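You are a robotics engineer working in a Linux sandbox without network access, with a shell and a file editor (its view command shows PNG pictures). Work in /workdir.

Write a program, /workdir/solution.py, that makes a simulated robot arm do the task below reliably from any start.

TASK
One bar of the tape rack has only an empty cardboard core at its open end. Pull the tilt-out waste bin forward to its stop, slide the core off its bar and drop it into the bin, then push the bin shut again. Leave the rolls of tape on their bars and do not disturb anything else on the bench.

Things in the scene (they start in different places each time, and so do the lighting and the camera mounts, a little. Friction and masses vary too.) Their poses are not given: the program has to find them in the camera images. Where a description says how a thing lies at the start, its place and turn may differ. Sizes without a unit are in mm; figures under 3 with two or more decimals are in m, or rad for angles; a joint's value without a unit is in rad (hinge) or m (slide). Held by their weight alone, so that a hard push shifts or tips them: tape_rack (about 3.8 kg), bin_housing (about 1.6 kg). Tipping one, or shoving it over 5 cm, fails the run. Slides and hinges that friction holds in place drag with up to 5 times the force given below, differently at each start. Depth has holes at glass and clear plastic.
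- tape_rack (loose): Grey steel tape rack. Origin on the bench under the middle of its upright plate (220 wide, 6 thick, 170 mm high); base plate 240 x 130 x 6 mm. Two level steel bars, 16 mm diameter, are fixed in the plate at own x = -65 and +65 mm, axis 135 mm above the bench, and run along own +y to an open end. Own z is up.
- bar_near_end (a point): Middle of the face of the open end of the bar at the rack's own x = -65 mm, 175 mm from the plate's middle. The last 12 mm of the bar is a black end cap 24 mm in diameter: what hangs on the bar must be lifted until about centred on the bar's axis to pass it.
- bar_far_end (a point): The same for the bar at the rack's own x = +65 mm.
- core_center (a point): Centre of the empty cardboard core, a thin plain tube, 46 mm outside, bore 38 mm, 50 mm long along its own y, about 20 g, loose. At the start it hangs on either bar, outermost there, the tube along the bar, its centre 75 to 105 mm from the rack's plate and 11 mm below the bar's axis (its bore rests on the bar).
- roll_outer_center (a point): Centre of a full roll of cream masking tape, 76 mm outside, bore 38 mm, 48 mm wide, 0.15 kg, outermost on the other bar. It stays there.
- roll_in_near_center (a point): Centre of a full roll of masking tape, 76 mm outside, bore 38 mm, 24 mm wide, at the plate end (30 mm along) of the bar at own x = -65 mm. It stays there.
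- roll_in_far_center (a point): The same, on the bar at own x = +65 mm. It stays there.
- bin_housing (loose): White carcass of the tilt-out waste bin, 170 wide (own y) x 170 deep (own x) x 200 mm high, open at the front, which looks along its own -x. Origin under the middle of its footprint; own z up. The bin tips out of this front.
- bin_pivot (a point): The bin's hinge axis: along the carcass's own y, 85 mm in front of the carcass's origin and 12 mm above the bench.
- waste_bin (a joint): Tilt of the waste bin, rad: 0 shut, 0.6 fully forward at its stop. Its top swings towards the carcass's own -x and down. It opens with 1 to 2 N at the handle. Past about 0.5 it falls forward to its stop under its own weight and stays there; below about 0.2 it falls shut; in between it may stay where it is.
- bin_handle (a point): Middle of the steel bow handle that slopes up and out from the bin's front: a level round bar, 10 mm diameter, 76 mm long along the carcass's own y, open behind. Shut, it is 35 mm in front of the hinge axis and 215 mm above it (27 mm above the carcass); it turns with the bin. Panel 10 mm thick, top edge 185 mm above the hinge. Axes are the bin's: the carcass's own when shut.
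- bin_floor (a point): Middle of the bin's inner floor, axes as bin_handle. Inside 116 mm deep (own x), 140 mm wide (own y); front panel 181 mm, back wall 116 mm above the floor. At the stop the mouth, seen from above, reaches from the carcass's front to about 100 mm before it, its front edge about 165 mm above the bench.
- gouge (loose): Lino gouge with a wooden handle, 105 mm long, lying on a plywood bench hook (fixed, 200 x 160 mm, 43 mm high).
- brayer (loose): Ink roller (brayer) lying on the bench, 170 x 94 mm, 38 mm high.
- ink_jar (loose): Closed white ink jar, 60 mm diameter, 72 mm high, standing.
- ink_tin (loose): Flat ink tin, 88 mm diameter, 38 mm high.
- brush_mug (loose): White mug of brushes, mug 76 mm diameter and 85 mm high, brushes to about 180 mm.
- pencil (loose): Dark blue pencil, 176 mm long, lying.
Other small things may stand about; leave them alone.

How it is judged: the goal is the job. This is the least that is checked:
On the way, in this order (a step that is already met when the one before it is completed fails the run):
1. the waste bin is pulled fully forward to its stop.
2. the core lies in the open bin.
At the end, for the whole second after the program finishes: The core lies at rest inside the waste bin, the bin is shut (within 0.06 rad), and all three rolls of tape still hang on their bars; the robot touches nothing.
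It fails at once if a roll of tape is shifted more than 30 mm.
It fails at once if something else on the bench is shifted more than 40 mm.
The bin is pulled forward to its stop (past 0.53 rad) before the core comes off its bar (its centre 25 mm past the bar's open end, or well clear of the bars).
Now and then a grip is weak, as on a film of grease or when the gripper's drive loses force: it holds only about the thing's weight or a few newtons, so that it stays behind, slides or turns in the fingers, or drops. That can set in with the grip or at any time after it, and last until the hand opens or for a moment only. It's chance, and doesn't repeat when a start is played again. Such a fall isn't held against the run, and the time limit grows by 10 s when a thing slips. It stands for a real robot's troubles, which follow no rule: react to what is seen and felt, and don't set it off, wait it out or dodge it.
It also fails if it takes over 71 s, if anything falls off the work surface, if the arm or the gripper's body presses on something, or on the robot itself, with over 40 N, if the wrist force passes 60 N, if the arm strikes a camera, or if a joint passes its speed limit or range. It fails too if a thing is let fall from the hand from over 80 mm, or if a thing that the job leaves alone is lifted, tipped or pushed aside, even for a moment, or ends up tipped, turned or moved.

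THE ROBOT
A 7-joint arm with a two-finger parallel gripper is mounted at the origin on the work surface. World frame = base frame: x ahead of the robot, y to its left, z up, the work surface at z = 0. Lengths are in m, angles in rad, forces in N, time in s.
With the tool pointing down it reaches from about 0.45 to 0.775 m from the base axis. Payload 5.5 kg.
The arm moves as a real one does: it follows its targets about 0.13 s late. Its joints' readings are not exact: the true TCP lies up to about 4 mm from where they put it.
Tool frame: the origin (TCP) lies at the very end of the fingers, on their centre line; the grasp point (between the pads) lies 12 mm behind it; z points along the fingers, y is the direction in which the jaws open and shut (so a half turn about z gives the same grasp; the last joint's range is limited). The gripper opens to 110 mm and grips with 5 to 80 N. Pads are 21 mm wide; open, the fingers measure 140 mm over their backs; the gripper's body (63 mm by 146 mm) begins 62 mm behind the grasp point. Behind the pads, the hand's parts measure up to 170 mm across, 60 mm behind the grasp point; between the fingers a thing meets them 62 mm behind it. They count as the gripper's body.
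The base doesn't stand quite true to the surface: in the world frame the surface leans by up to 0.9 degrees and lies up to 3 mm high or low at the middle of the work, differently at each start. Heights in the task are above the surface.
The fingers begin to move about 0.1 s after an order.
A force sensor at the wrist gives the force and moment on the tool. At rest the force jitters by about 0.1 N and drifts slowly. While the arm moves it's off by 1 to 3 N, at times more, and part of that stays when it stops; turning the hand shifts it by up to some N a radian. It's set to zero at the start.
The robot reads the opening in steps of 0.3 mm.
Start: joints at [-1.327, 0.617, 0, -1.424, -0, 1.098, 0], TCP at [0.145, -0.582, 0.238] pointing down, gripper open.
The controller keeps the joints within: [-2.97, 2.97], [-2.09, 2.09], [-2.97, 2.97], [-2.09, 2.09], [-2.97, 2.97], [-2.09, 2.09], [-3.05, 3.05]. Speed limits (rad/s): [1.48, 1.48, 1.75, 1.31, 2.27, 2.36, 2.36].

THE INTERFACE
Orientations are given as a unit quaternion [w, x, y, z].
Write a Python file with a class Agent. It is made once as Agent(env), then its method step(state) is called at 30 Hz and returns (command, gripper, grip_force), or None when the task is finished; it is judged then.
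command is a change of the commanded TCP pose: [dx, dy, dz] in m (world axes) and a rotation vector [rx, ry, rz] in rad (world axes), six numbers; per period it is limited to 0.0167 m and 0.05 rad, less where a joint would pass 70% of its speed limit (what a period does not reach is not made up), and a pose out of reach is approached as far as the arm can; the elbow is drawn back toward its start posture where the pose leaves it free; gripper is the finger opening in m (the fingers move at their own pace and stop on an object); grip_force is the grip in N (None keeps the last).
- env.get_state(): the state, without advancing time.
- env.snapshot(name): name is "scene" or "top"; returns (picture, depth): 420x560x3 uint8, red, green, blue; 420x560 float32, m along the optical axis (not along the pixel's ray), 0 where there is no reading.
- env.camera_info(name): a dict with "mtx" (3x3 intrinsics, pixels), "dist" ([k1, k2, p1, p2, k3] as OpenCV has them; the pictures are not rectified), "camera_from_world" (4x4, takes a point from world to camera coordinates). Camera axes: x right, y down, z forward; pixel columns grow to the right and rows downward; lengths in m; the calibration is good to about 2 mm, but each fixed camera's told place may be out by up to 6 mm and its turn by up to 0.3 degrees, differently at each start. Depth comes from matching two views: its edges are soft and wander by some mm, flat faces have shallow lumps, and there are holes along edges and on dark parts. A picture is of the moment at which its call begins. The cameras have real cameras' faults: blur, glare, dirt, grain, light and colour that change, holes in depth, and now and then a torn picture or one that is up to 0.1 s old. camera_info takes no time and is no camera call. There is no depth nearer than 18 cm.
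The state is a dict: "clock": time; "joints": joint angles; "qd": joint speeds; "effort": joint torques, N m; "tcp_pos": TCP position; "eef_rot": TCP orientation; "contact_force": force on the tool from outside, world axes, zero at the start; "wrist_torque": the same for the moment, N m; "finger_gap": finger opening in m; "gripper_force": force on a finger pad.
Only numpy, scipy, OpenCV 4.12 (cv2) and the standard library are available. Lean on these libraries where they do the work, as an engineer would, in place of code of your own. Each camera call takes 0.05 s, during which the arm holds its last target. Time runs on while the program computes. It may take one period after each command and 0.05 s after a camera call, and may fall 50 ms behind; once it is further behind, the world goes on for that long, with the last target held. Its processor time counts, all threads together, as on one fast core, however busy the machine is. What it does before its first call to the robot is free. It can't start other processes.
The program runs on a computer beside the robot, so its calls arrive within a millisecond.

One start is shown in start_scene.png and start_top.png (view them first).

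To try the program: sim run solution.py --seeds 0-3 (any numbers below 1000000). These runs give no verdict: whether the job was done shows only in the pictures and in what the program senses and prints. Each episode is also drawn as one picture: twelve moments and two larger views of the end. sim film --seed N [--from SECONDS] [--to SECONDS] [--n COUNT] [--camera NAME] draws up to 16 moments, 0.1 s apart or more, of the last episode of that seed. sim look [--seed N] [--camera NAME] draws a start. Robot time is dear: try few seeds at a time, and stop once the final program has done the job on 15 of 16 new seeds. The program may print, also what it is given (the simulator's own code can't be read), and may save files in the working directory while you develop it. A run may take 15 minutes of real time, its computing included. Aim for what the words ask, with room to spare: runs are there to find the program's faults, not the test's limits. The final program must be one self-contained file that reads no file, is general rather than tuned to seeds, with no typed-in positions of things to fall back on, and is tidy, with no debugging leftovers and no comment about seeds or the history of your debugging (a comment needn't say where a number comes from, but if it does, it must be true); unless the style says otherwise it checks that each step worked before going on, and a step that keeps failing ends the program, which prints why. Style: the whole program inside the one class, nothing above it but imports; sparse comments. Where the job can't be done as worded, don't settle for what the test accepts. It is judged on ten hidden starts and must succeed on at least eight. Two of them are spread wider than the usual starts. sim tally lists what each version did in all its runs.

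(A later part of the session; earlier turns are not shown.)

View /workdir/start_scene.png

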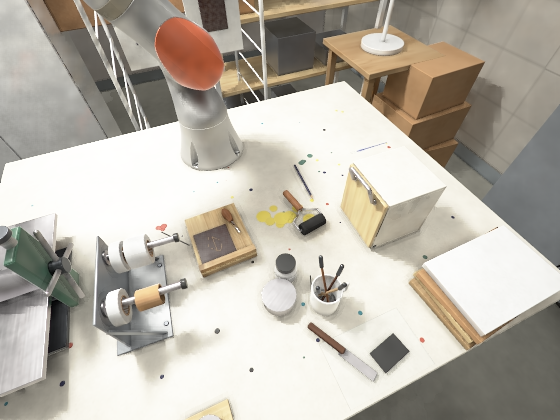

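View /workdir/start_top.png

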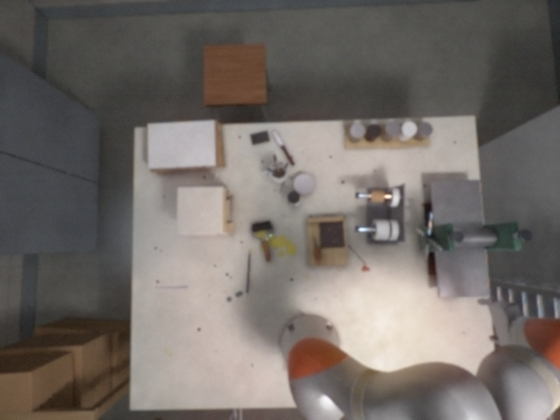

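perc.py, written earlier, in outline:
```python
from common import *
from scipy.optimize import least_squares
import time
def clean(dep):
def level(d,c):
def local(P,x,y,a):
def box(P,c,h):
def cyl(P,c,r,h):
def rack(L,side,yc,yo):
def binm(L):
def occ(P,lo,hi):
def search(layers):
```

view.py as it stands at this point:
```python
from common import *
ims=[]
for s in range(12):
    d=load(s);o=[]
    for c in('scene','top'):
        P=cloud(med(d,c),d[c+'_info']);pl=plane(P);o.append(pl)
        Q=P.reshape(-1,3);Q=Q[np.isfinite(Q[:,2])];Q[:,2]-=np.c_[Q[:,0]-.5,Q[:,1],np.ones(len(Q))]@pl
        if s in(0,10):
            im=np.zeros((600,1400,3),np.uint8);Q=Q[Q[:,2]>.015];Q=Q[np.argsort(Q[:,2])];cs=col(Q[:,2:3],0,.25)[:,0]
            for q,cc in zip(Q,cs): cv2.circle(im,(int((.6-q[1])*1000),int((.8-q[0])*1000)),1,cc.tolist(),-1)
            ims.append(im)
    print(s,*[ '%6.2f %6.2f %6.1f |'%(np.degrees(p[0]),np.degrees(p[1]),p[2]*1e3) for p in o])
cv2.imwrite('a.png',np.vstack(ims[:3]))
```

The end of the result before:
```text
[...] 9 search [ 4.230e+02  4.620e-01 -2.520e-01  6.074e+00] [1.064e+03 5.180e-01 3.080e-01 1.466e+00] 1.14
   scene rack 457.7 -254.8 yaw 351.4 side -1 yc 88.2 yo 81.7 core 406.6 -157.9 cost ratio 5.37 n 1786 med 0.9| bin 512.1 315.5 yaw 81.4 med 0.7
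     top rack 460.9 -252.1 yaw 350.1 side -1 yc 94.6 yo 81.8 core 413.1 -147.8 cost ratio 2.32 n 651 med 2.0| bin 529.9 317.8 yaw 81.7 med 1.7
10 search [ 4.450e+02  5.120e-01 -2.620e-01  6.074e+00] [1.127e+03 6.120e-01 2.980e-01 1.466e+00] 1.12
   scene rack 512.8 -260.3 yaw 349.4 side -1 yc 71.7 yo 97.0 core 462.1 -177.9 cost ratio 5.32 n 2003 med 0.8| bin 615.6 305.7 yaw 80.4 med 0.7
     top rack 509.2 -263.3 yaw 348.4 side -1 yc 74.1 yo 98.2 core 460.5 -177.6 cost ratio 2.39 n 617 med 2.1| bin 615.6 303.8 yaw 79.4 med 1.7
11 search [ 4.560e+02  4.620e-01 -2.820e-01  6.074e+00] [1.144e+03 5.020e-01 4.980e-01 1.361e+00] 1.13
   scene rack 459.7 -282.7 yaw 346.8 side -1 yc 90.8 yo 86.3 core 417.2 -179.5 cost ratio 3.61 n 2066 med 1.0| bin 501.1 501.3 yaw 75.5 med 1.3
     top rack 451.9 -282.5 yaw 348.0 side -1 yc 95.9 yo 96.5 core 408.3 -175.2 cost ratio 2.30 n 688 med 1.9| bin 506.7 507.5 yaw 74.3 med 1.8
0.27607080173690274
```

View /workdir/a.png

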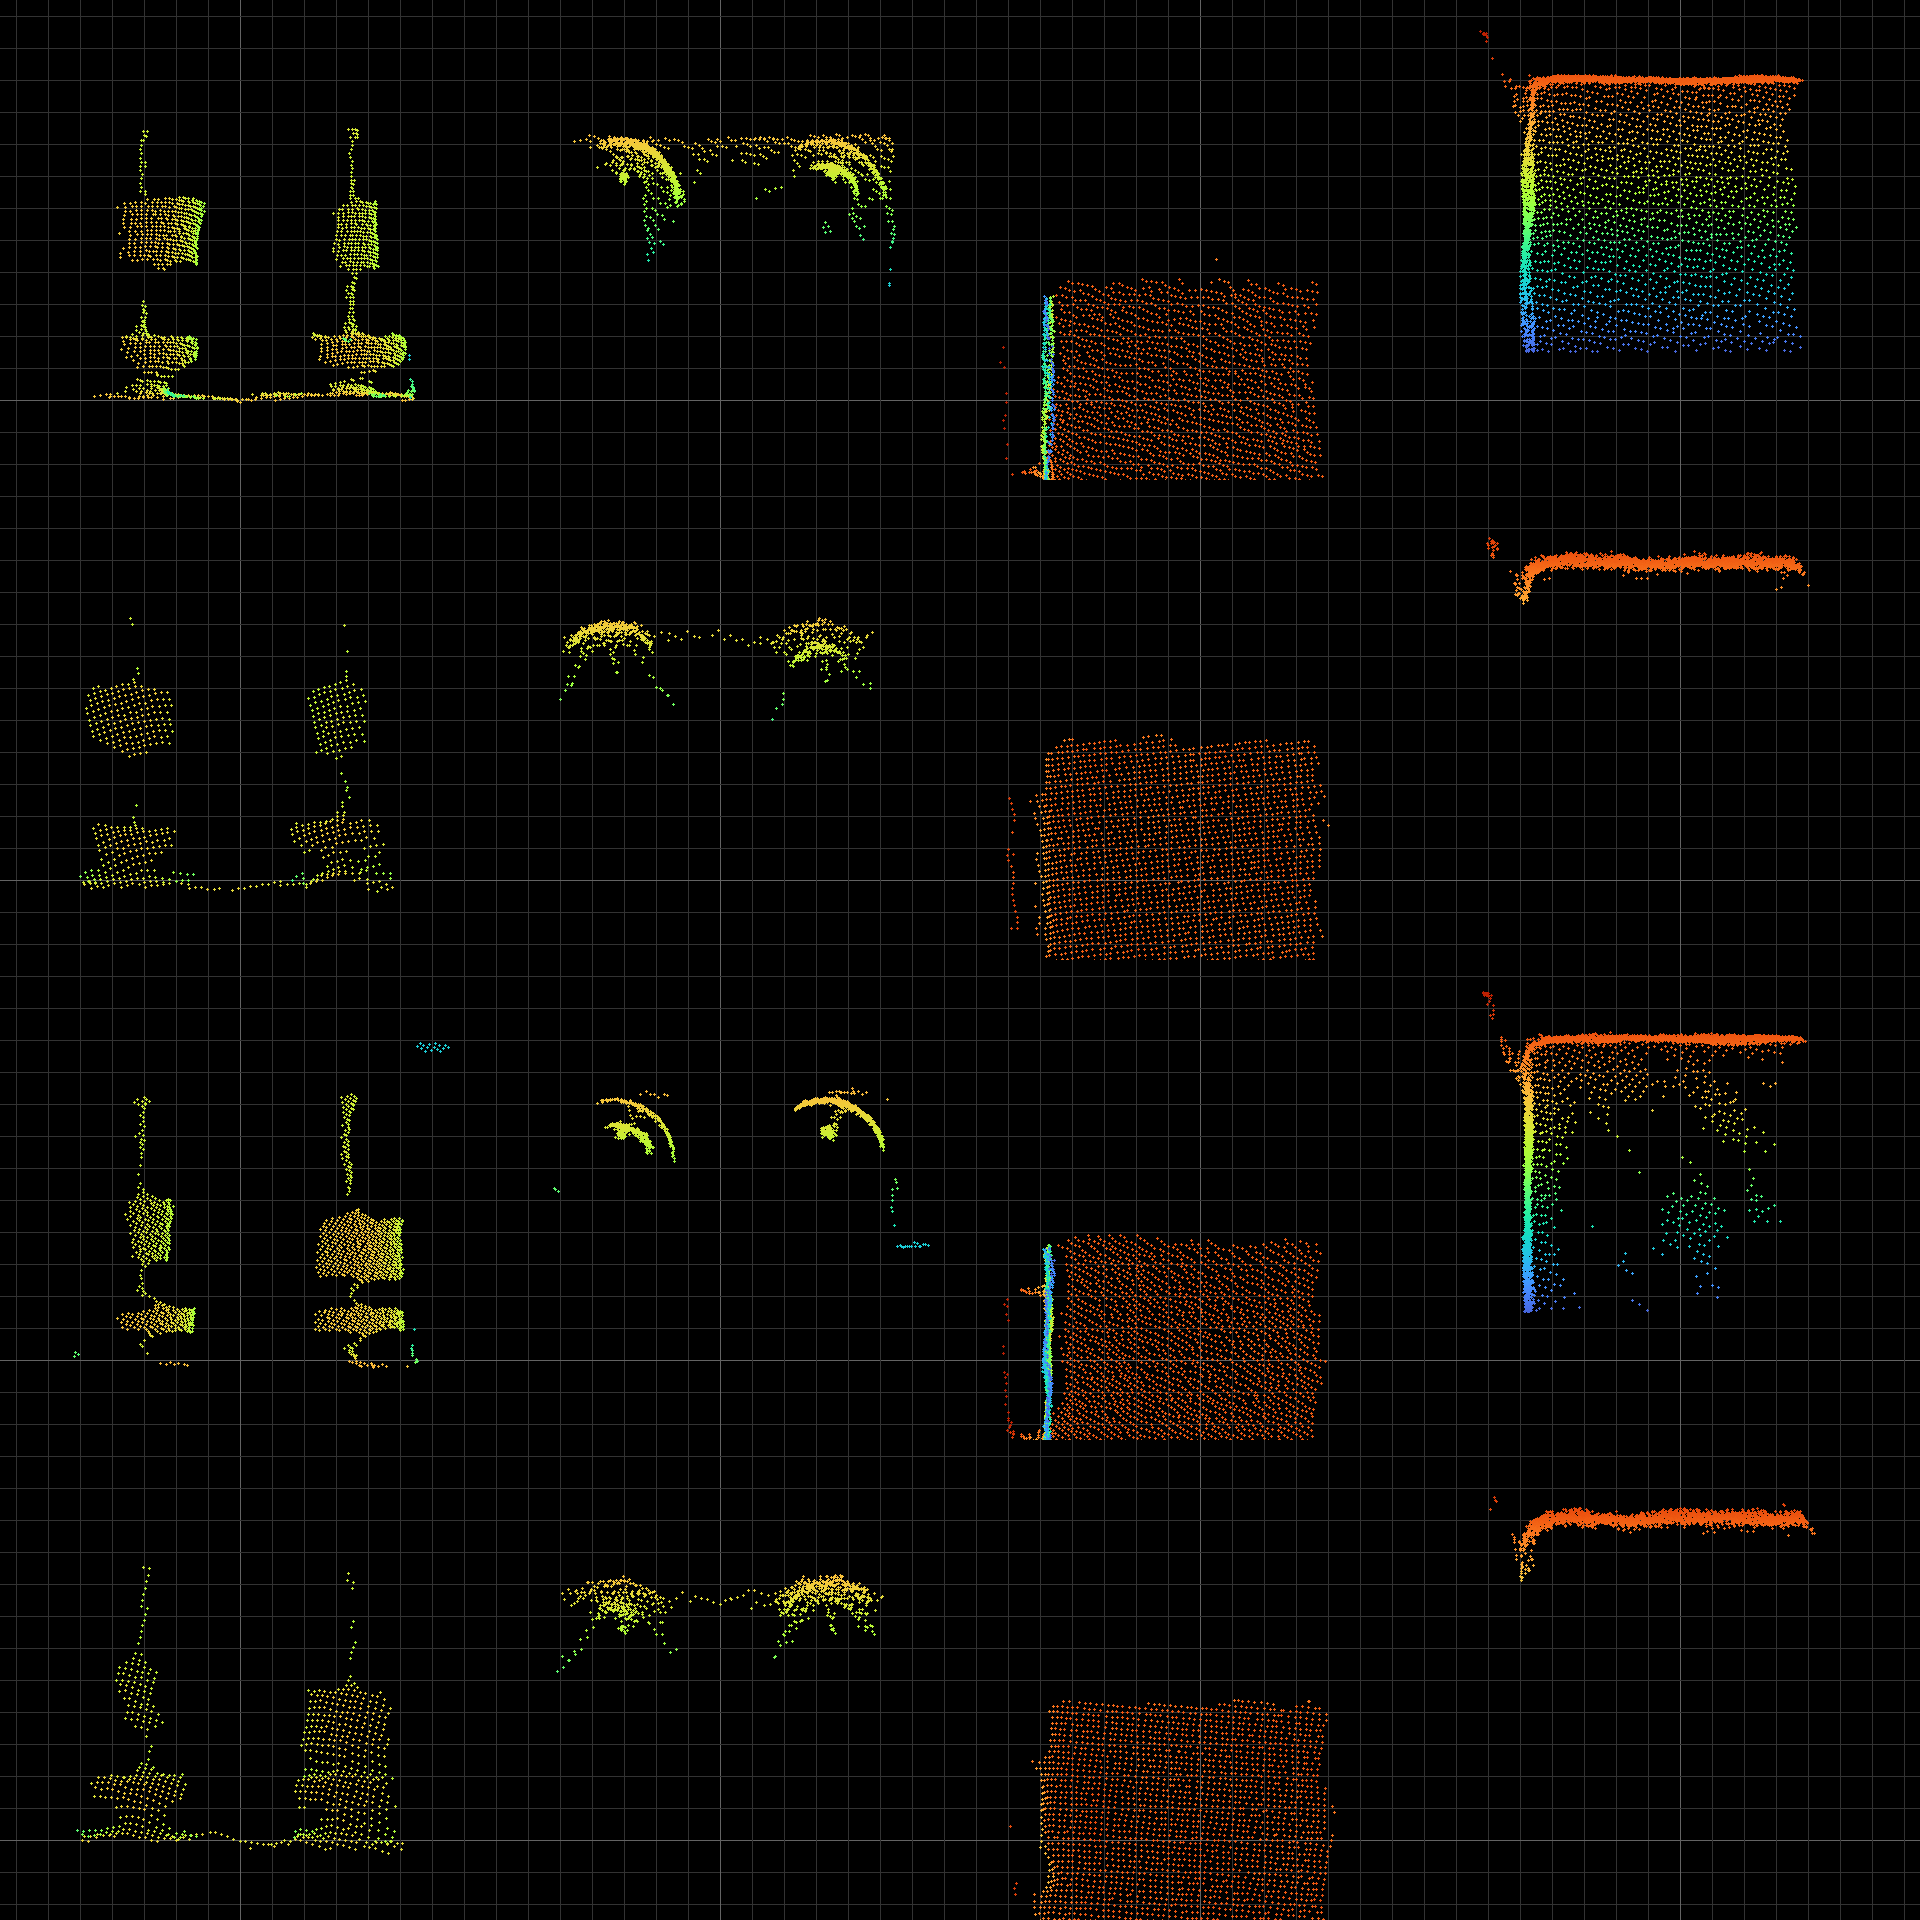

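```bash
cd /workdir; cat > exp1.py <<'E'
import numpy as np, pickle
from scipy.spatial.transform import Rotation as Rot
class Agent:
    def __init__(s, env):
        s.env=env; s.g=s.run(); s.log=[]; s.gap=.11; s.snaps=[]
    def step(s, st):
        s.st=st
        c=next(s.g,None)
        if c is None:
            pickle.dump((s.log,s.snaps),open('data/exp1.pkl','wb')); return None
        s.log.append((st,s.p.copy(),s.R.as_quat()))
        return c,s.gap,20
    def down(s,phi):
        y=np.array([np.cos(phi),np.sin(phi),0]);z=np.array([0,0,-1.])
        return Rot.from_matrix(np.c_[np.cross(y,z),y,z])
    def to(s,p,R):
        c=np.r_[p-s.p,(R*s.R.inv()).as_rotvec()];s.p=p;s.R=R;return c
    def move(s,p,phi,T,arc=False):
        p=np.array(p);p0=s.p.copy();f0=s.phi;n=int(T*30)
        cy=lambda p:np.array([np.hypot(*p[:2]),np.arctan2(p[1],p[0]),p[2]])
        for i in range(1,n+1):
            u=(1-np.cos(np.pi*i/n))/2;q=p0+(p-p0)*u
            if arc:
                r,a,z=cy(p0)+(cy(p)-cy(p0))*u;q=np.array([r*np.cos(a),r*np.sin(a),z])
            yield s.to(q,s.down(f0+(phi-f0)*u))
        s.phi=phi
    def wait(s,T):
        for i in range(int(T*30)): yield np.zeros(6)
    def snap(s):
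        d={'state':s.st}
        for c in('scene','top'):
            d[c]=[s.env.snapshot(c) for _ in range(4)];d[c+'_info']=s.env.camera_info(c)
        s.snaps.append(d)
    def run(s):
        s.p=s.st['tcp_pos'].copy();s.R=Rot.from_quat(s.st['eef_rot'],scalar_first=True);y=s.R.as_matrix()[:,1];s.phi=np.arctan2(y[1],y[0])
        yield from s.move(s.p+[0,0,.11],s.phi,.7)
        s.gap=.03
        yield from s.move([.45,.31,.30],1.47,3.4,True)
        yield from s.wait(1);s.snap()
        yield from s.move([.45,.31,.26],1.47,.6)
        yield from s.wait(.6)
        yield from s.move([.45,.28,.26],1.47,2.5)
        yield from s.wait(.6)
        s.gap=.076
        yield from s.move([.558,-.167,.26],np.pi-.23,2.5,True)
        yield from s.move([.558,-.167,.20],np.pi-.23,.6)
        yield from s.wait(1);s.snap()
        yield from s.move([.578,-.167,.20],np.pi-.23,1.5)
        yield from s.move([.538,-.167,.20],np.pi-.23,2.5)
        yield from s.wait(.5)
E
sim run exp1.py --seeds 0-0
cat > view.py <<'E'
from perc import *
from scipy.spatial.transform import Rotation as Rot
log,sn=pickle.load(open('data/exp1.pkl','rb'))
np.set_printoptions(suppress=True,linewidth=200,precision=2)
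for st,p,q in log[::6]:
    print('%.2f'%st['clock'],(st['tcp_pos']-p)*1e3,'%.2f'%np.degrees((Rot.from_quat(st['eef_rot'],scalar_first=True)*Rot.from_quat(q).inv()).magnitude()),st['contact_force'],st['joints'],'%.1f'%(st['finger_gap']*1e3))
rows=[]
for d in sn:
    im,dep=d['scene'][0];P=cloud(clean(med(d,'scene')),d['scene_info']);st=d['state']
    c=d['scene_info']['camera_from_world']@np.r_[st['tcp_pos'],1];u,v=(c[:2]/c[2]*289+[280,210]).astype(int)
    crop=lambda a:cv2.resize(a[max(v-100,0):v+40,u-70:u+70],(480,480),interpolation=cv2.INTER_CUBIC)
    row=[crop(im[...,::-1])]
    L=(P.reshape(-1,3)-st['tcp_pos'])@Rot.from_quat(st['eef_rot'],scalar_first=True).as_matrix();L=L[(abs(L[:,:2]).max(1)<.12)&(L[:,2]<.02)&(L[:,2]>-.24)]
    for ax in((0,2),(1,2),(1,0)):
        im=np.zeros((480,480,3),np.uint8);v0=440 if ax[1]==2 else 240
        for g in range(-20,21): 
            cv2.line(im,(240+g*40,0),(240+g*40,480),(50,50,50) if g else (99,99,99));cv2.line(im,(0,v0-g*40),(480,v0-g*40),(50,50,50) if g else (99,99,99))
        for q,cl in zip(L,col(-L[:,2:3],-.03,.25)[:,0]): cv2.circle(im,(int(240+q[ax[0]]*2000),int(v0+q[ax[1]]*2000)),1,cl.tolist(),-1)
        row.append(im)
    rows.append(np.hstack(row))
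cv2.imwrite('a.png',np.vstack(rows))
E
python3 view.py
```

View /workdir/a.png

```text
seed 0: ran (20.1 s)
  peaks (forces smoothed over 0.04 s; joint_speed as a share of its limit): {'wrist_N': 2.14, 'joint_speed': 0.59}
seed 0 drawn, picture: /workdir/pics/film_14_0.png
1 run
0.00 [ 0.    0.   -0.61] 0.09 [0. 0. 0.] [-1.33  0.62  0.   -1.42 -0.    1.1   0.  ] 110.5
0.20 [ -0.03   0.16 -22.06] 0.02 [-1.07  1.16 -2.25] [-1.33  0.61 -0.   -1.42  0.    1.11  0.  ] 110.0
0.40 [  0.02  -0.08 -36.4 ] 0.03 [-1.51  0.05  0.04] [-1.33  0.58 -0.   -1.38 -0.    1.18  0.  ] 110.0
0.60 [  0.06  -0.31 -23.84] 0.02 [-1.25 -0.18  1.23] [-1.33  0.54 -0.   -1.32 -0.    1.28  0.  ] 110.0
0.80 [-3.98 -1.41 -2.35] 0.26 [-1.    0.35  0.92] [-1.33  0.53  0.   -1.28 -0.    1.33  0.  ] 110.0
1.00 [-17.35  -5.8    0.62] 1.12 [-1.06 -0.05 -0.83] [-1.31  0.53  0.   -1.28 -0.    1.34  0.01] 44.7
1.20 [-30.41 -12.06   1.33] 2.00 [ 0.04  0.86 -0.68] [-1.28  0.52  0.02 -1.29 -0.01  1.33  0.03] 30.2
1.40 [-41.06 -20.6    1.88] 2.81 [-1.14  1.75 -0.84] [-1.21  0.52  0.04 -1.3  -0.02  1.33  0.06] 29.9
1.60 [-48.04 -31.42   2.34] 3.53 [-0.73  0.97  0.61] [-1.13  0.51  0.06 -1.31 -0.03  1.32  0.11] 29.9
1.80 [-50.29 -43.85   2.76] 4.13 [-2.17  0.19 -0.75] [-1.02  0.51  0.1  -1.33 -0.05  1.31  0.17] 29.9
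2.00 [-47.32 -56.41   3.05] 4.59 [-0.24 -1.07  0.32] [-0.9   0.5   0.13 -1.35 -0.07  1.29  0.23] 29.9
2.20 [-39.3  -67.24   3.26] 4.89 [-2.68 -1.49  0.19] [-0.76  0.5   0.17 -1.37 -0.08  1.28  0.31] 29.9
2.40 [-27.98 -75.58   3.41] 5.03 [ 0.06 -0.9  -1.92] [-0.61  0.49  0.21 -1.4  -0.1   1.26  0.38] 29.9
2.60 [-14.91 -80.12   3.48] 5.00 [-1.09 -2.38 -0.54] [-0.47  0.48  0.24 -1.42 -0.12  1.25  0.46] 29.9
2.80 [ -1.57 -78.12   3.38] 4.79 [ 1.44  0.07 -2.79] [-0.32  0.48  0.28 -1.45 -0.13  1.24  0.53] 29.9
3.00 [  9.46 -71.04   3.14] 4.42 [-2.23 -2.98  1.06] [-0.17  0.47  0.31 -1.47 -0.15  1.22  0.6 ] 29.9
3.20 [ 16.6  -60.72   2.8 ] 3.90 [-1.88 -0.72 -0.49] [-0.04  0.47  0.33 -1.49 -0.16  1.21  0.67] 29.9
3.40 [ 19.27 -48.72   2.38] 3.25 [-2.72 -0.75  1.  ] [ 0.08  0.46  0.35 -1.51 -0.16  1.2   0.72] 29.9
3.60 [ 17.69 -36.31   1.88] 2.49 [-3.2   0.46 -2.27] [ 0.18  0.46  0.35 -1.52 -0.17  1.19  0.77] 29.9
3.80 [ 12.66 -24.31   1.29] 1.65 [-1.51 -0.51  0.74] [ 0.27  0.45  0.35 -1.54 -0.17  1.18  0.8 ] 29.9
4.00 [  5.25 -12.77   0.68] 0.73 [-3.46  1.   -0.44] [ 0.32  0.45  0.35 -1.54 -0.16  1.18  0.82] 29.9
4.20 [-0.78 -4.68  0.24] 0.06 [-1.95 -0.31  0.12] [ 0.36  0.45  0.33 -1.54 -0.15  1.17  0.82] 29.9
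4.40 [-1.41 -3.86  0.17] 0.00 [-2.   -0.67 -0.46] [ 0.37  0.45  0.31 -1.55 -0.14  1.17  0.81] 29.9
4.60 [-1.46 -3.81  0.16] 0.00 [-1.69 -0.7  -0.57] [ 0.39  0.44  0.29 -1.55 -0.13  1.17  0.8 ] 29.9
4.80 [-1.44 -3.83  0.17] 0.00 [-1.73 -0.72 -0.59] [ 0.4   0.44  0.27 -1.55 -0.12  1.17  0.79] 29.9
5.00 [-1.44 -3.82  0.17] 0.00 [-1.88 -0.72 -0.49] [ 0.42  0.44  0.25 -1.55 -0.11  1.17  0.79] 29.9
5.60 [-1.41 -3.83  4.64] 0.00 [-2.12 -0.88  0.28] [ 0.43  0.44  0.23 -1.55 -0.1   1.17  0.78] 29.9
5.80 [-1.37 -3.76 14.63] 0.01 [-1.44 -0.74  0.84] [ 0.44  0.45  0.21 -1.56 -0.1   1.15  0.78] 29.9
6.00 [-1.41 -3.8  11.33] 0.01 [-0.78  0.22  0.03] [ 0.45  0.47  0.2  -1.58 -0.1   1.11  0.78] 29.9
6.20 [-1.51 -3.86  1.38] 0.02 [-1.72 -0.81 -0.47] [ 0.47  0.48  0.18 -1.59 -0.09  1.08  0.77] 29.9
6.40 [-1.45 -3.84  0.23] 0.01 [-1.75 -0.66 -0.22] [ 0.47  0.48  0.17 -1.59 -0.09  1.08  0.77] 29.9
6.60 [-1.44 -3.82  0.17] 0.00 [-1.71 -0.63 -0.01] [ 0.48  0.48  0.16 -1.59 -0.08  1.08  0.76] 29.9
6.80 [-1.44 -3.62  0.16] 0.00 [-1.78 -0.45 -0.  ] [ 0.49  0.48  0.15 -1.59 -0.08  1.08  0.76] 29.9
7.00 [-1.44 -2.95  0.17] 0.00 [-1.98 -0.25 -0.06] [ 0.5   0.48  0.14 -1.59 -0.07  1.08  0.75] 29.9
7.20 [-1.44 -2.3   0.16] 0.00 [-1.94 -0.12 -0.05] [ 0.5   0.47  0.13 -1.6  -0.07  1.08  0.75] 29.9
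7.40 [-1.44 -1.72  0.17] 0.00 [-1.85 -0.61  0.3 ] [ 0.51  0.47  0.12 -1.6  -0.06  1.07  0.74] 29.9
7.60 [-1.43 -1.29  0.17] 0.00 [-1.56 -0.27 -0.47] [ 0.51  0.47  0.11 -1.61 -0.06  1.07  0.73] 29.9
7.80 [-1.44 -1.01  0.16] 0.00 [-1.55  0.02 -0.16] [ 0.51  0.46  0.1  -1.61 -0.05  1.07  0.72] 29.9
8.00 [-1.43 -0.93  0.17] 0.00 [-2.33 -0.69  0.05] [ 0.51  0.46  0.09 -1.62 -0.05  1.07  0.72] 29.9
8.20 [-1.44 -0.98  0.17] 0.00 [-2.25 -0.45  0.1 ] [ 0.51  0.45  0.09 -1.62 -0.04  1.07  0.71] 29.9
8.40 [-1.45 -1.26  0.16] 0.00 [-2.16 -0.77  0.37] [ 0.51  0.45  0.08 -1.63 -0.04  1.06  0.7 ] 29.9
8.60 [-1.44 -1.67  0.16] 0.00 [-1.7  -0.99 -0.46] [ 0.51  0.45  0.07 -1.64 -0.04  1.06  0.69] 29.9
8.80 [-1.44 -2.21  0.17] 0.00 [-1.56 -0.5  -0.35] [ 0.51  0.44  0.07 -1.64 -0.03  1.06  0.68] 29.9
9.00 [-1.43 -2.88  0.17] 0.00 [-2.14 -1.08  0.25] [ 0.51  0.44  0.06 -1.64 -0.03  1.06  0.68] 29.9
9.20 [-1.44 -3.58  0.17] 0.00 [-2.03 -0.99 -0.07] [ 0.51  0.44  0.06 -1.65 -0.03  1.06  0.68] 29.9
9.40 [-1.44 -3.8   0.17] 0.00 [-1.91 -0.75  0.1 ] [ 0.51  0.44  0.05 -1.65 -0.03  1.06  0.67] 29.9
9.60 [-1.43 -3.82  0.18] 0.00 [-1.97 -0.75  0.16] [ 0.51  0.44  0.05 -1.65 -0.02  1.06  0.67] 29.9
9.80 [-1.56 -3.66  0.18] 0.03 [-2.01 -0.65 -0.01] [ 0.52  0.44  0.05 -1.65 -0.02  1.06  0.67] 29.9
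10.00 [-6.27  2.37  0.16] 1.40 [-2.6   0.47 -0.63] [ 0.52  0.44  0.04 -1.65 -0.02  1.06  0.66] 55.9
10.20 [-12.17  11.01   0.18] 3.28 [-3.06  0.89 -1.04] [ 0.49  0.44  0.04 -1.64 -0.02  1.06  0.6 ] 75.7
10.40 [-16.49  19.7    0.18] 4.99 [-3.04  0.66  0.65] [ 0.44  0.45  0.05 -1.63 -0.02  1.06  0.47] 75.9
10.60 [-18.4   27.92   0.18] 6.40 [-1.37 -1.52  0.01] [ 0.36  0.46  0.06 -1.62 -0.03  1.07  0.28] 75.9
10.80 [-17.67  34.88   0.18] 7.40 [-4.11 -3.42  0.57] [ 0.27  0.47  0.07 -1.6  -0.03  1.07  0.05] 75.9
11.00 [-14.58  39.69   0.17] 7.94 [-1.63 -1.86 -1.01] [ 0.16  0.48  0.08 -1.58 -0.04  1.08 -0.22] 75.9
11.20 [-9.99 41.52  0.16] 7.98 [-4.04  0.24 -1.55] [ 0.05  0.5   0.09 -1.55 -0.05  1.09 -0.5 ] 75.9
11.40 [-5.1  39.9   0.16] 7.52 [-1.34 -3.5  -1.5 ] [-0.07  0.51  0.11 -1.53 -0.06  1.1  -0.77] 75.9
11.60 [-1.07 34.89  0.16] 6.58 [-2.56 -3.    0.08] [-0.17  0.53  0.12 -1.51 -0.07  1.11 -1.03] 75.9
11.80 [ 1.24 27.01  0.16] 5.23 [-2.24 -3.29  0.47] [-0.26  0.54  0.13 -1.49 -0.07  1.11 -1.25] 75.9
12.00 [ 1.56 17.01  0.16] 3.56 [-1.01 -4.78 -1.28] [-0.33  0.55  0.13 -1.48 -0.08  1.12 -1.42] 75.9
12.20 [0.23 5.66 0.16] 1.66 [-1.43 -4.3   1.16] [-0.37  0.56  0.13 -1.47 -0.08  1.12 -1.53] 75.9
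12.40 [-1.24 -2.91  6.88] 0.20 [-2.38 -3.08  0.26] [-0.38  0.56  0.12 -1.46 -0.07  1.12 -1.58] 75.9
12.60 [-1.26 -3.82 21.91] 0.03 [-1.08 -1.65  1.74] [-0.38  0.57  0.11 -1.48 -0.07  1.1  -1.59] 75.9
12.80 [-1.36 -3.84 16.9 ] 0.00 [-2.1  -2.37 -0.8 ] [-0.37  0.6   0.1  -1.5  -0.07  1.04 -1.59] 75.9
13.00 [-1.56 -3.78  1.97] 0.03 [-1.21 -3.28 -0.86] [-0.36  0.63  0.1  -1.52 -0.07  1.   -1.59] 75.9
13.20 [-1.45 -3.82  0.26] 0.00 [-1.35 -2.7   0.17] [-0.36  0.63  0.09 -1.52 -0.06  1.   -1.59] 75.9
13.40 [-1.44 -3.82  0.17] 0.00 [-1.57 -2.91  0.04] [-0.35  0.63  0.08 -1.52 -0.06  1.   -1.6 ] 75.9
13.60 [-1.44 -3.8   0.16] 0.00 [-1.65 -2.94  0.13] [-0.35  0.63  0.08 -1.52 -0.05  1.   -1.6 ] 75.9
13.80 [-1.44 -3.82  0.17] 0.00 [-1.62 -2.97  0.01] [-0.35  0.63  0.07 -1.52 -0.05  1.   -1.6 ] 75.9
14.40 [-1.82 -3.83  0.16] 0.01 [-1.44 -3.03 -0.05] [-0.34  0.63  0.06 -1.52 -0.05  1.   -1.61] 75.9
14.60 [-2.99 -3.83  0.17] 0.00 [-1.66 -2.84 -0.07] [-0.34  0.63  0.06 -1.52 -0.04  1.   -1.61] 75.9
14.80 [-3.99 -3.83  0.18] 0.00 [-1.58 -2.95  0.19] [-0.34  0.63  0.06 -1.51 -0.04  1.   -1.61] 75.9
15.00 [-4.56 -3.82  0.17] 0.00 [-1.98 -2.99 -0.39] [-0.33  0.64  0.05 -1.5  -0.04  1.01 -1.61] 75.9
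15.20 [-4.59 -3.82  0.18] 0.00 [-1.5  -3.22  0.16] [-0.33  0.65  0.05 -1.48 -0.03  1.01 -1.61] 75.9
15.40 [-4.09 -3.82  0.15] 0.00 [-1.59 -3.07  0.02] [-0.32  0.65  0.05 -1.47 -0.03  1.02 -1.61] 75.9
15.60 [-3.11 -3.82  0.17] 0.00 [-1.02 -3.4   0.02] [-0.32  0.66  0.04 -1.46 -0.03  1.02 -1.61] 75.9
15.80 [-1.86 -3.81  0.16] 0.00 [-1.2  -2.44 -0.36] [-0.31  0.66  0.04 -1.45 -0.03  1.03 -1.61] 75.9
16.00 [-0.76 -3.82  0.16] 0.00 [-1.5  -2.52  0.01] [-0.31  0.66  0.04 -1.45 -0.03  1.03 -1.61] 75.9
16.20 [ 0.16 -3.82  0.17] 0.00 [-1.41 -3.04 -0.43] [-0.31  0.66  0.03 -1.45 -0.02  1.03 -1.61] 75.9
16.40 [ 1.   -3.83  0.16] 0.00 [-2.16 -3.28  0.06] [-0.31  0.66  0.03 -1.46 -0.02  1.02 -1.61] 75.9
16.60 [ 1.66 -3.86  0.15] 0.00 [-1.5  -2.88 -0.04] [-0.31  0.65  0.03 -1.47 -0.02  1.02 -1.62] 75.9
16.80 [ 2.13 -3.81  0.15] 0.00 [-0.99 -2.72 -0.27] [-0.31  0.64  0.03 -1.49 -0.02  1.01 -1.62] 75.9
17.00 [ 2.42 -3.82  0.18] 0.00 [-1.33 -3.25 -0.01] [-0.31  0.63  0.02 -1.5  -0.02  1.   -1.62] 75.9
17.20 [ 2.42 -3.82  0.16] 0.00 [-1.18 -3.19 -0.45] [-0.31  0.62  0.02 -1.52 -0.02  1.   -1.63] 75.9
17.40 [ 2.19 -3.81  0.16] 0.00 [-1.78 -3.11 -0.34] [-0.32  0.62  0.02 -1.54 -0.01  0.99 -1.63] 75.9
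17.60 [ 1.74 -3.81  0.18] 0.00 [-1.73 -2.55 -1.24] [-0.32  0.61  0.02 -1.55 -0.01  0.98 -1.63] 75.9
17.80 [ 1.09 -3.81  0.17] 0.00 [-1.43 -2.57  0.39] [-0.32  0.6   0.02 -1.56 -0.01  0.98 -1.64] 75.9
18.00 [ 0.26 -3.82  0.17] 0.00 [-1.6  -2.45  0.11] [-0.32  0.59  0.02 -1.57 -0.01  0.97 -1.64] 75.9
18.20 [-0.65 -3.82  0.18] 0.00 [-1.65 -3.18 -0.53] [-0.32  0.59  0.02 -1.58 -0.01  0.97 -1.64] 75.9
18.40 [-1.36 -3.82  0.18] 0.00 [-1.27 -3.19 -0.15] [-0.32  0.59  0.01 -1.58 -0.01  0.97 -1.64] 75.9
18.60 [-1.42 -3.84  0.18] 0.00 [-1.47 -3.21  0.15] [-0.32  0.59  0.01 -1.58 -0.01  0.97 -1.64] 75.9
```

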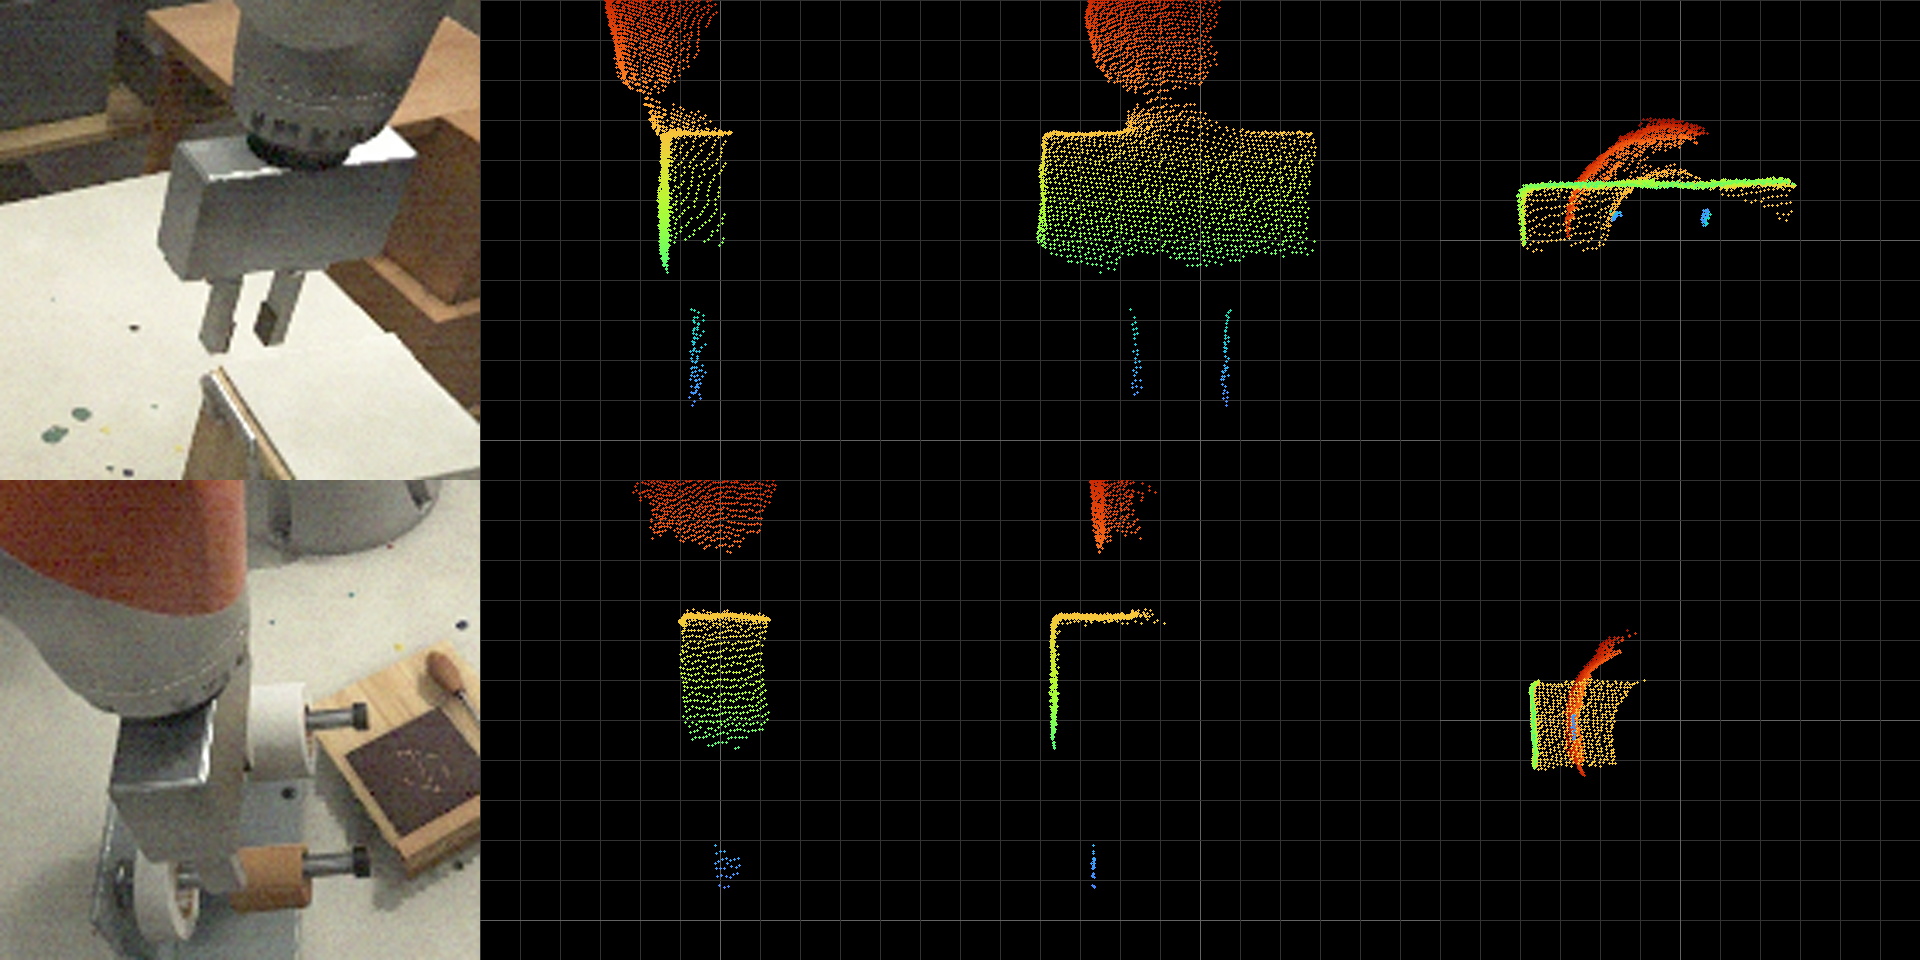

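```bash
cd /workdir; python3 - <<'E'
s=open('exp1.py').read()
s=s[:s.index("        s.gap=.03")]+'''        yield from s.move([.55,0.05,.33],.7,2.8,True)
        for phi in(.7,2.3,3.9):
            yield from s.move([.55,0.05,.33],phi,1.8 if phi>1 else .1)
            yield from s.wait(.4);s.snap()
        R0=s.R
        for v in([0,.45,0],[0,-.45,0],[.45,0,0],[-.45,0,0]):
            R1=Rot.from_rotvec(v)*R0;Ra=s.R;w=(R1*Ra.inv()).as_rotvec()
            for i in range(1,46): yield s.to(s.p,Rot.from_rotvec(w*(1-np.cos(np.pi*i/45))/2)*Ra)
            yield from s.wait(.4);s.snap()
'''
open('exp2.py','w').write(s.replace('exp1','exp2'))
E
sim run exp2.py --seeds 3-3
cat > view2.py <<'E'
from perc import *
from scipy.spatial.transform import Rotation as Rot
log,sn=pickle.load(open('data/exp2.pkl','rb'))
np.set_printoptions(suppress=True,linewidth=200,precision=2)
S=[];ims=[]
for d in sn:
    P=cloud(clean(med(d,'scene')),d['scene_info']).reshape(-1,3);st=d['state'];R=Rot.from_quat(st['eef_rot'],scalar_first=True).as_matrix()
    L=(P-st['tcp_pos'])@R;k=(abs(L[:,0])<.045)&(abs(L[:,1])<.09)&(L[:,2]<-.08)&(L[:,2]>-.16)&((abs(L[:,1])>.04)|(L[:,2]>-.135));S.append((P[k]-st['tcp_pos'],R))
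    c=d['scene_info']['camera_from_world']@np.r_[st['tcp_pos'],1];u,v=(c[:2]/c[2]*289+[280,210]).astype(int)
    ims.append(cv2.resize(np.pad(d['scene'][0][0],((100,100),(100,100),(0,0)))[v-30:v+130,u+20:u+180,::-1],(400,400)))
def res(P,R,o,dm): return box((P-o)@R,[dm[3],dm[4],-(dm[2]+.074)/2],[dm[0],dm[1],(dm[2]-.074)/2])
f=least_squares(lambda p:np.concatenate([res(P,R,p[:3],p[3:]) for P,R in S]),[0,0,0,.025,.073,.146,0,0],loss='cauchy',f_scale=.002);print(f.x*1e3,np.median(abs(f.fun)))
for P,R in S: print(len(P),least_squares(lambda o:res(P,R,o,f.x[3:]),[0,0,0],loss='cauchy',f_scale=.002).x*1e3,least_squares(lambda o:res(P,R,o,[.025,.073,.146,0,0]),[0,0,0],loss='cauchy',f_scale=.002).x*1e3)
cv2.imwrite('a.png',np.vstack([np.hstack(ims[:4]),np.hstack(ims[3:])]))
E
python3 view2.py
```

View /workdir/a.png

```text
seed 3: stopped at 18.80 s: the program stopped with an error, or used up its computing time (18.8 s)
  peaks (forces smoothed over 0.04 s; joint_speed as a share of its limit): {'wrist_N': 2.12, 'joint_speed': 0.66}
  printed:
    Traceback (most recent call last):
      File "/workdir/exp2.py", line 10, in step
        pickle.dump((s.log,s.snaps),open('data/exp2.pkl','wb')); return None
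        ~~~~~~~~~~~^^^^^^^^^^^^^^^^^^^^^^^^^^^^^^^^^^^^^^^^^^^^
    OSError: [Errno 27] File too large
seed 3 drawn, picture: /workdir/pics/film_15_3.png
1 run
Traceback (most recent call last):
  File "/workdir/view2.py", line 3, in <module>
    log,sn=pickle.load(open('data/exp2.pkl','rb'))
           ~~~~~~~~~~~^^^^^^^^^^^^^^^^^^^^^^^^^^^^
_pickle.UnpicklingError: pickle data was truncated
```

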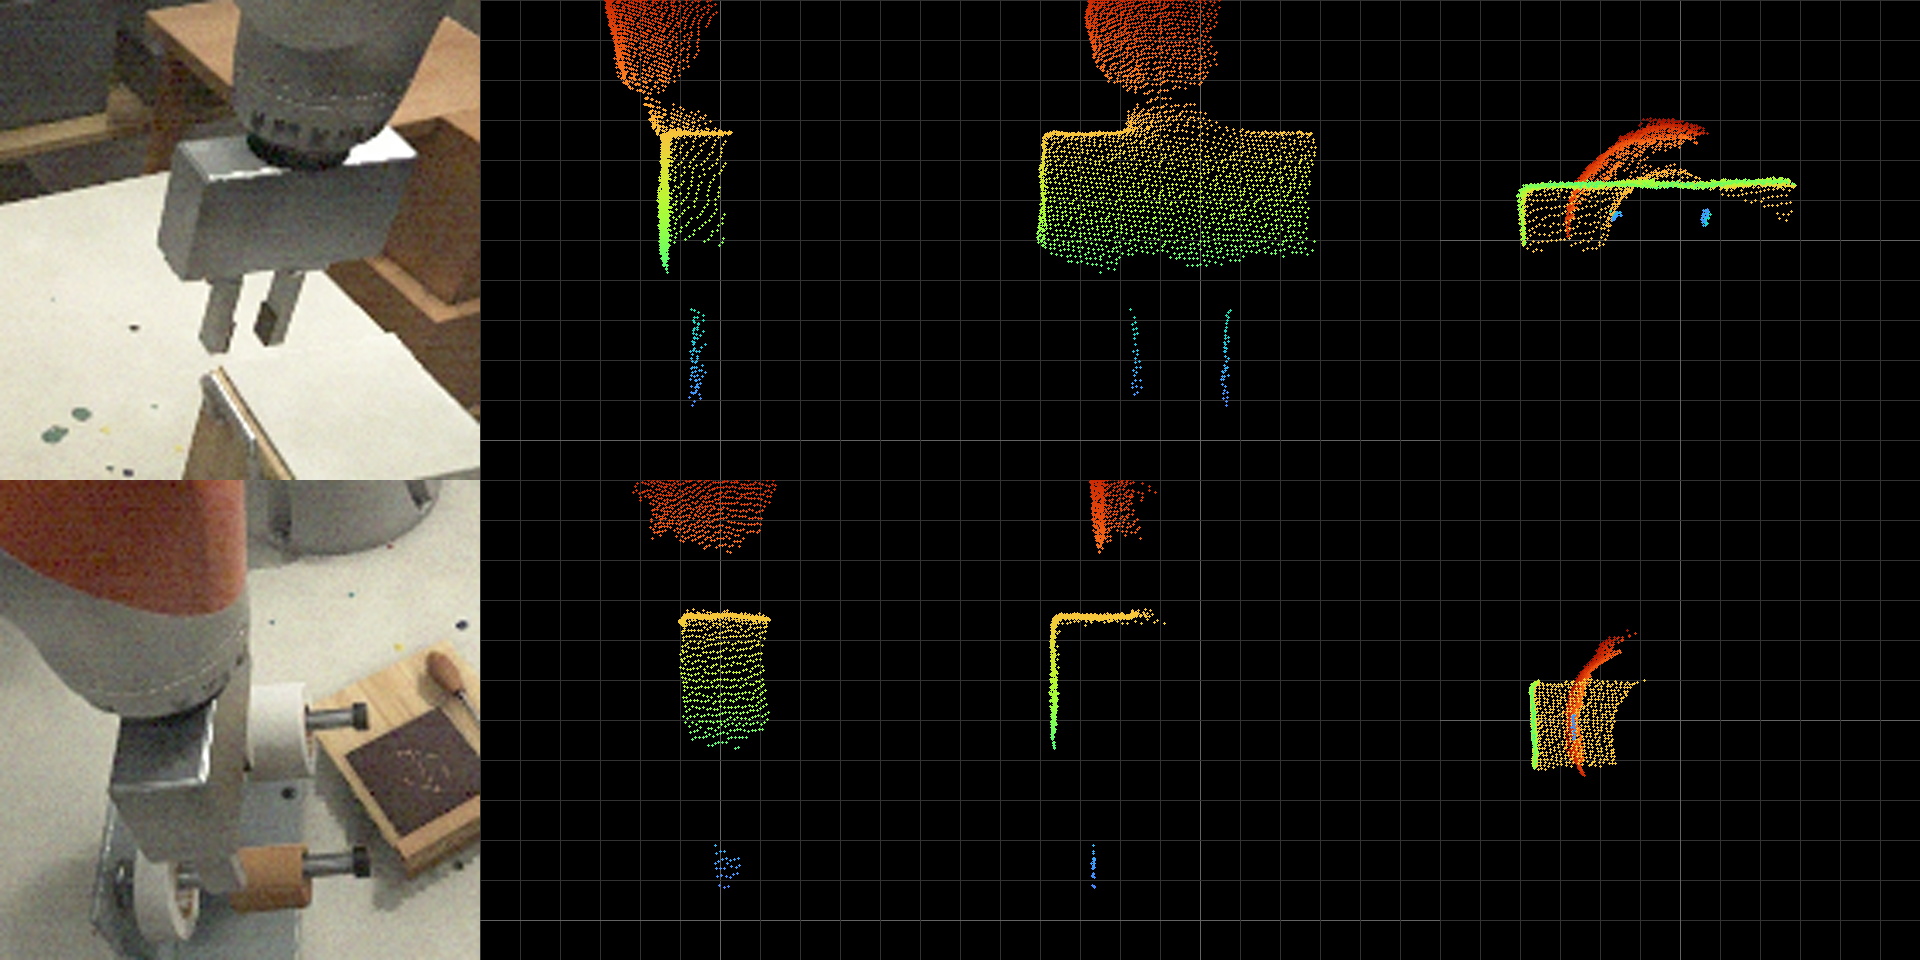

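```bash
cd /workdir; ls -la data/exp2.pkl; sed -i "s/for c in('scene','top')/for c in('scene',)/; s/range(4)/range(3)/" exp2.py; sim run exp2.py --seeds 3-3 && python3 view2.py
```

View /workdir/a.png

```text
-rw-r--r-- 1 agent agent 67108864 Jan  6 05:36 data/exp2.pkl
seed 3: ran (18.35 s)
  peaks (forces smoothed over 0.04 s; joint_speed as a share of its limit): {'wrist_N': 2.12, 'joint_speed': 0.66}
seed 3 drawn, picture: /workdir/pics/film_16_3.png
1 run
[  0.42  -2.83  -0.71  24.05  72.18 146.53   0.02  -0.21] 0.0006216472257014501
2299 [ 0.42 -2.83 -0.69] [-1.   -2.75 -0.16]
1174 [ 0.44 -2.94 -0.17] [-0.69 -3.13  0.37]
2372 [ 0.14 -3.24 -0.83] [-0.94 -2.99 -0.29]
372 [14.05 11.84 -7.47] [-3.72 -5.89  1.73]
2535 [ 1.35 -2.41 -1.99] [ 0.14 -2.16 -1.98]
1275 [ 0.09 -2.76 -1.01] [-0.99 -2.77 -0.42]
2661 [ 5.08  1.18 -2.33] [-3.23 -4.5   1.  ]
```

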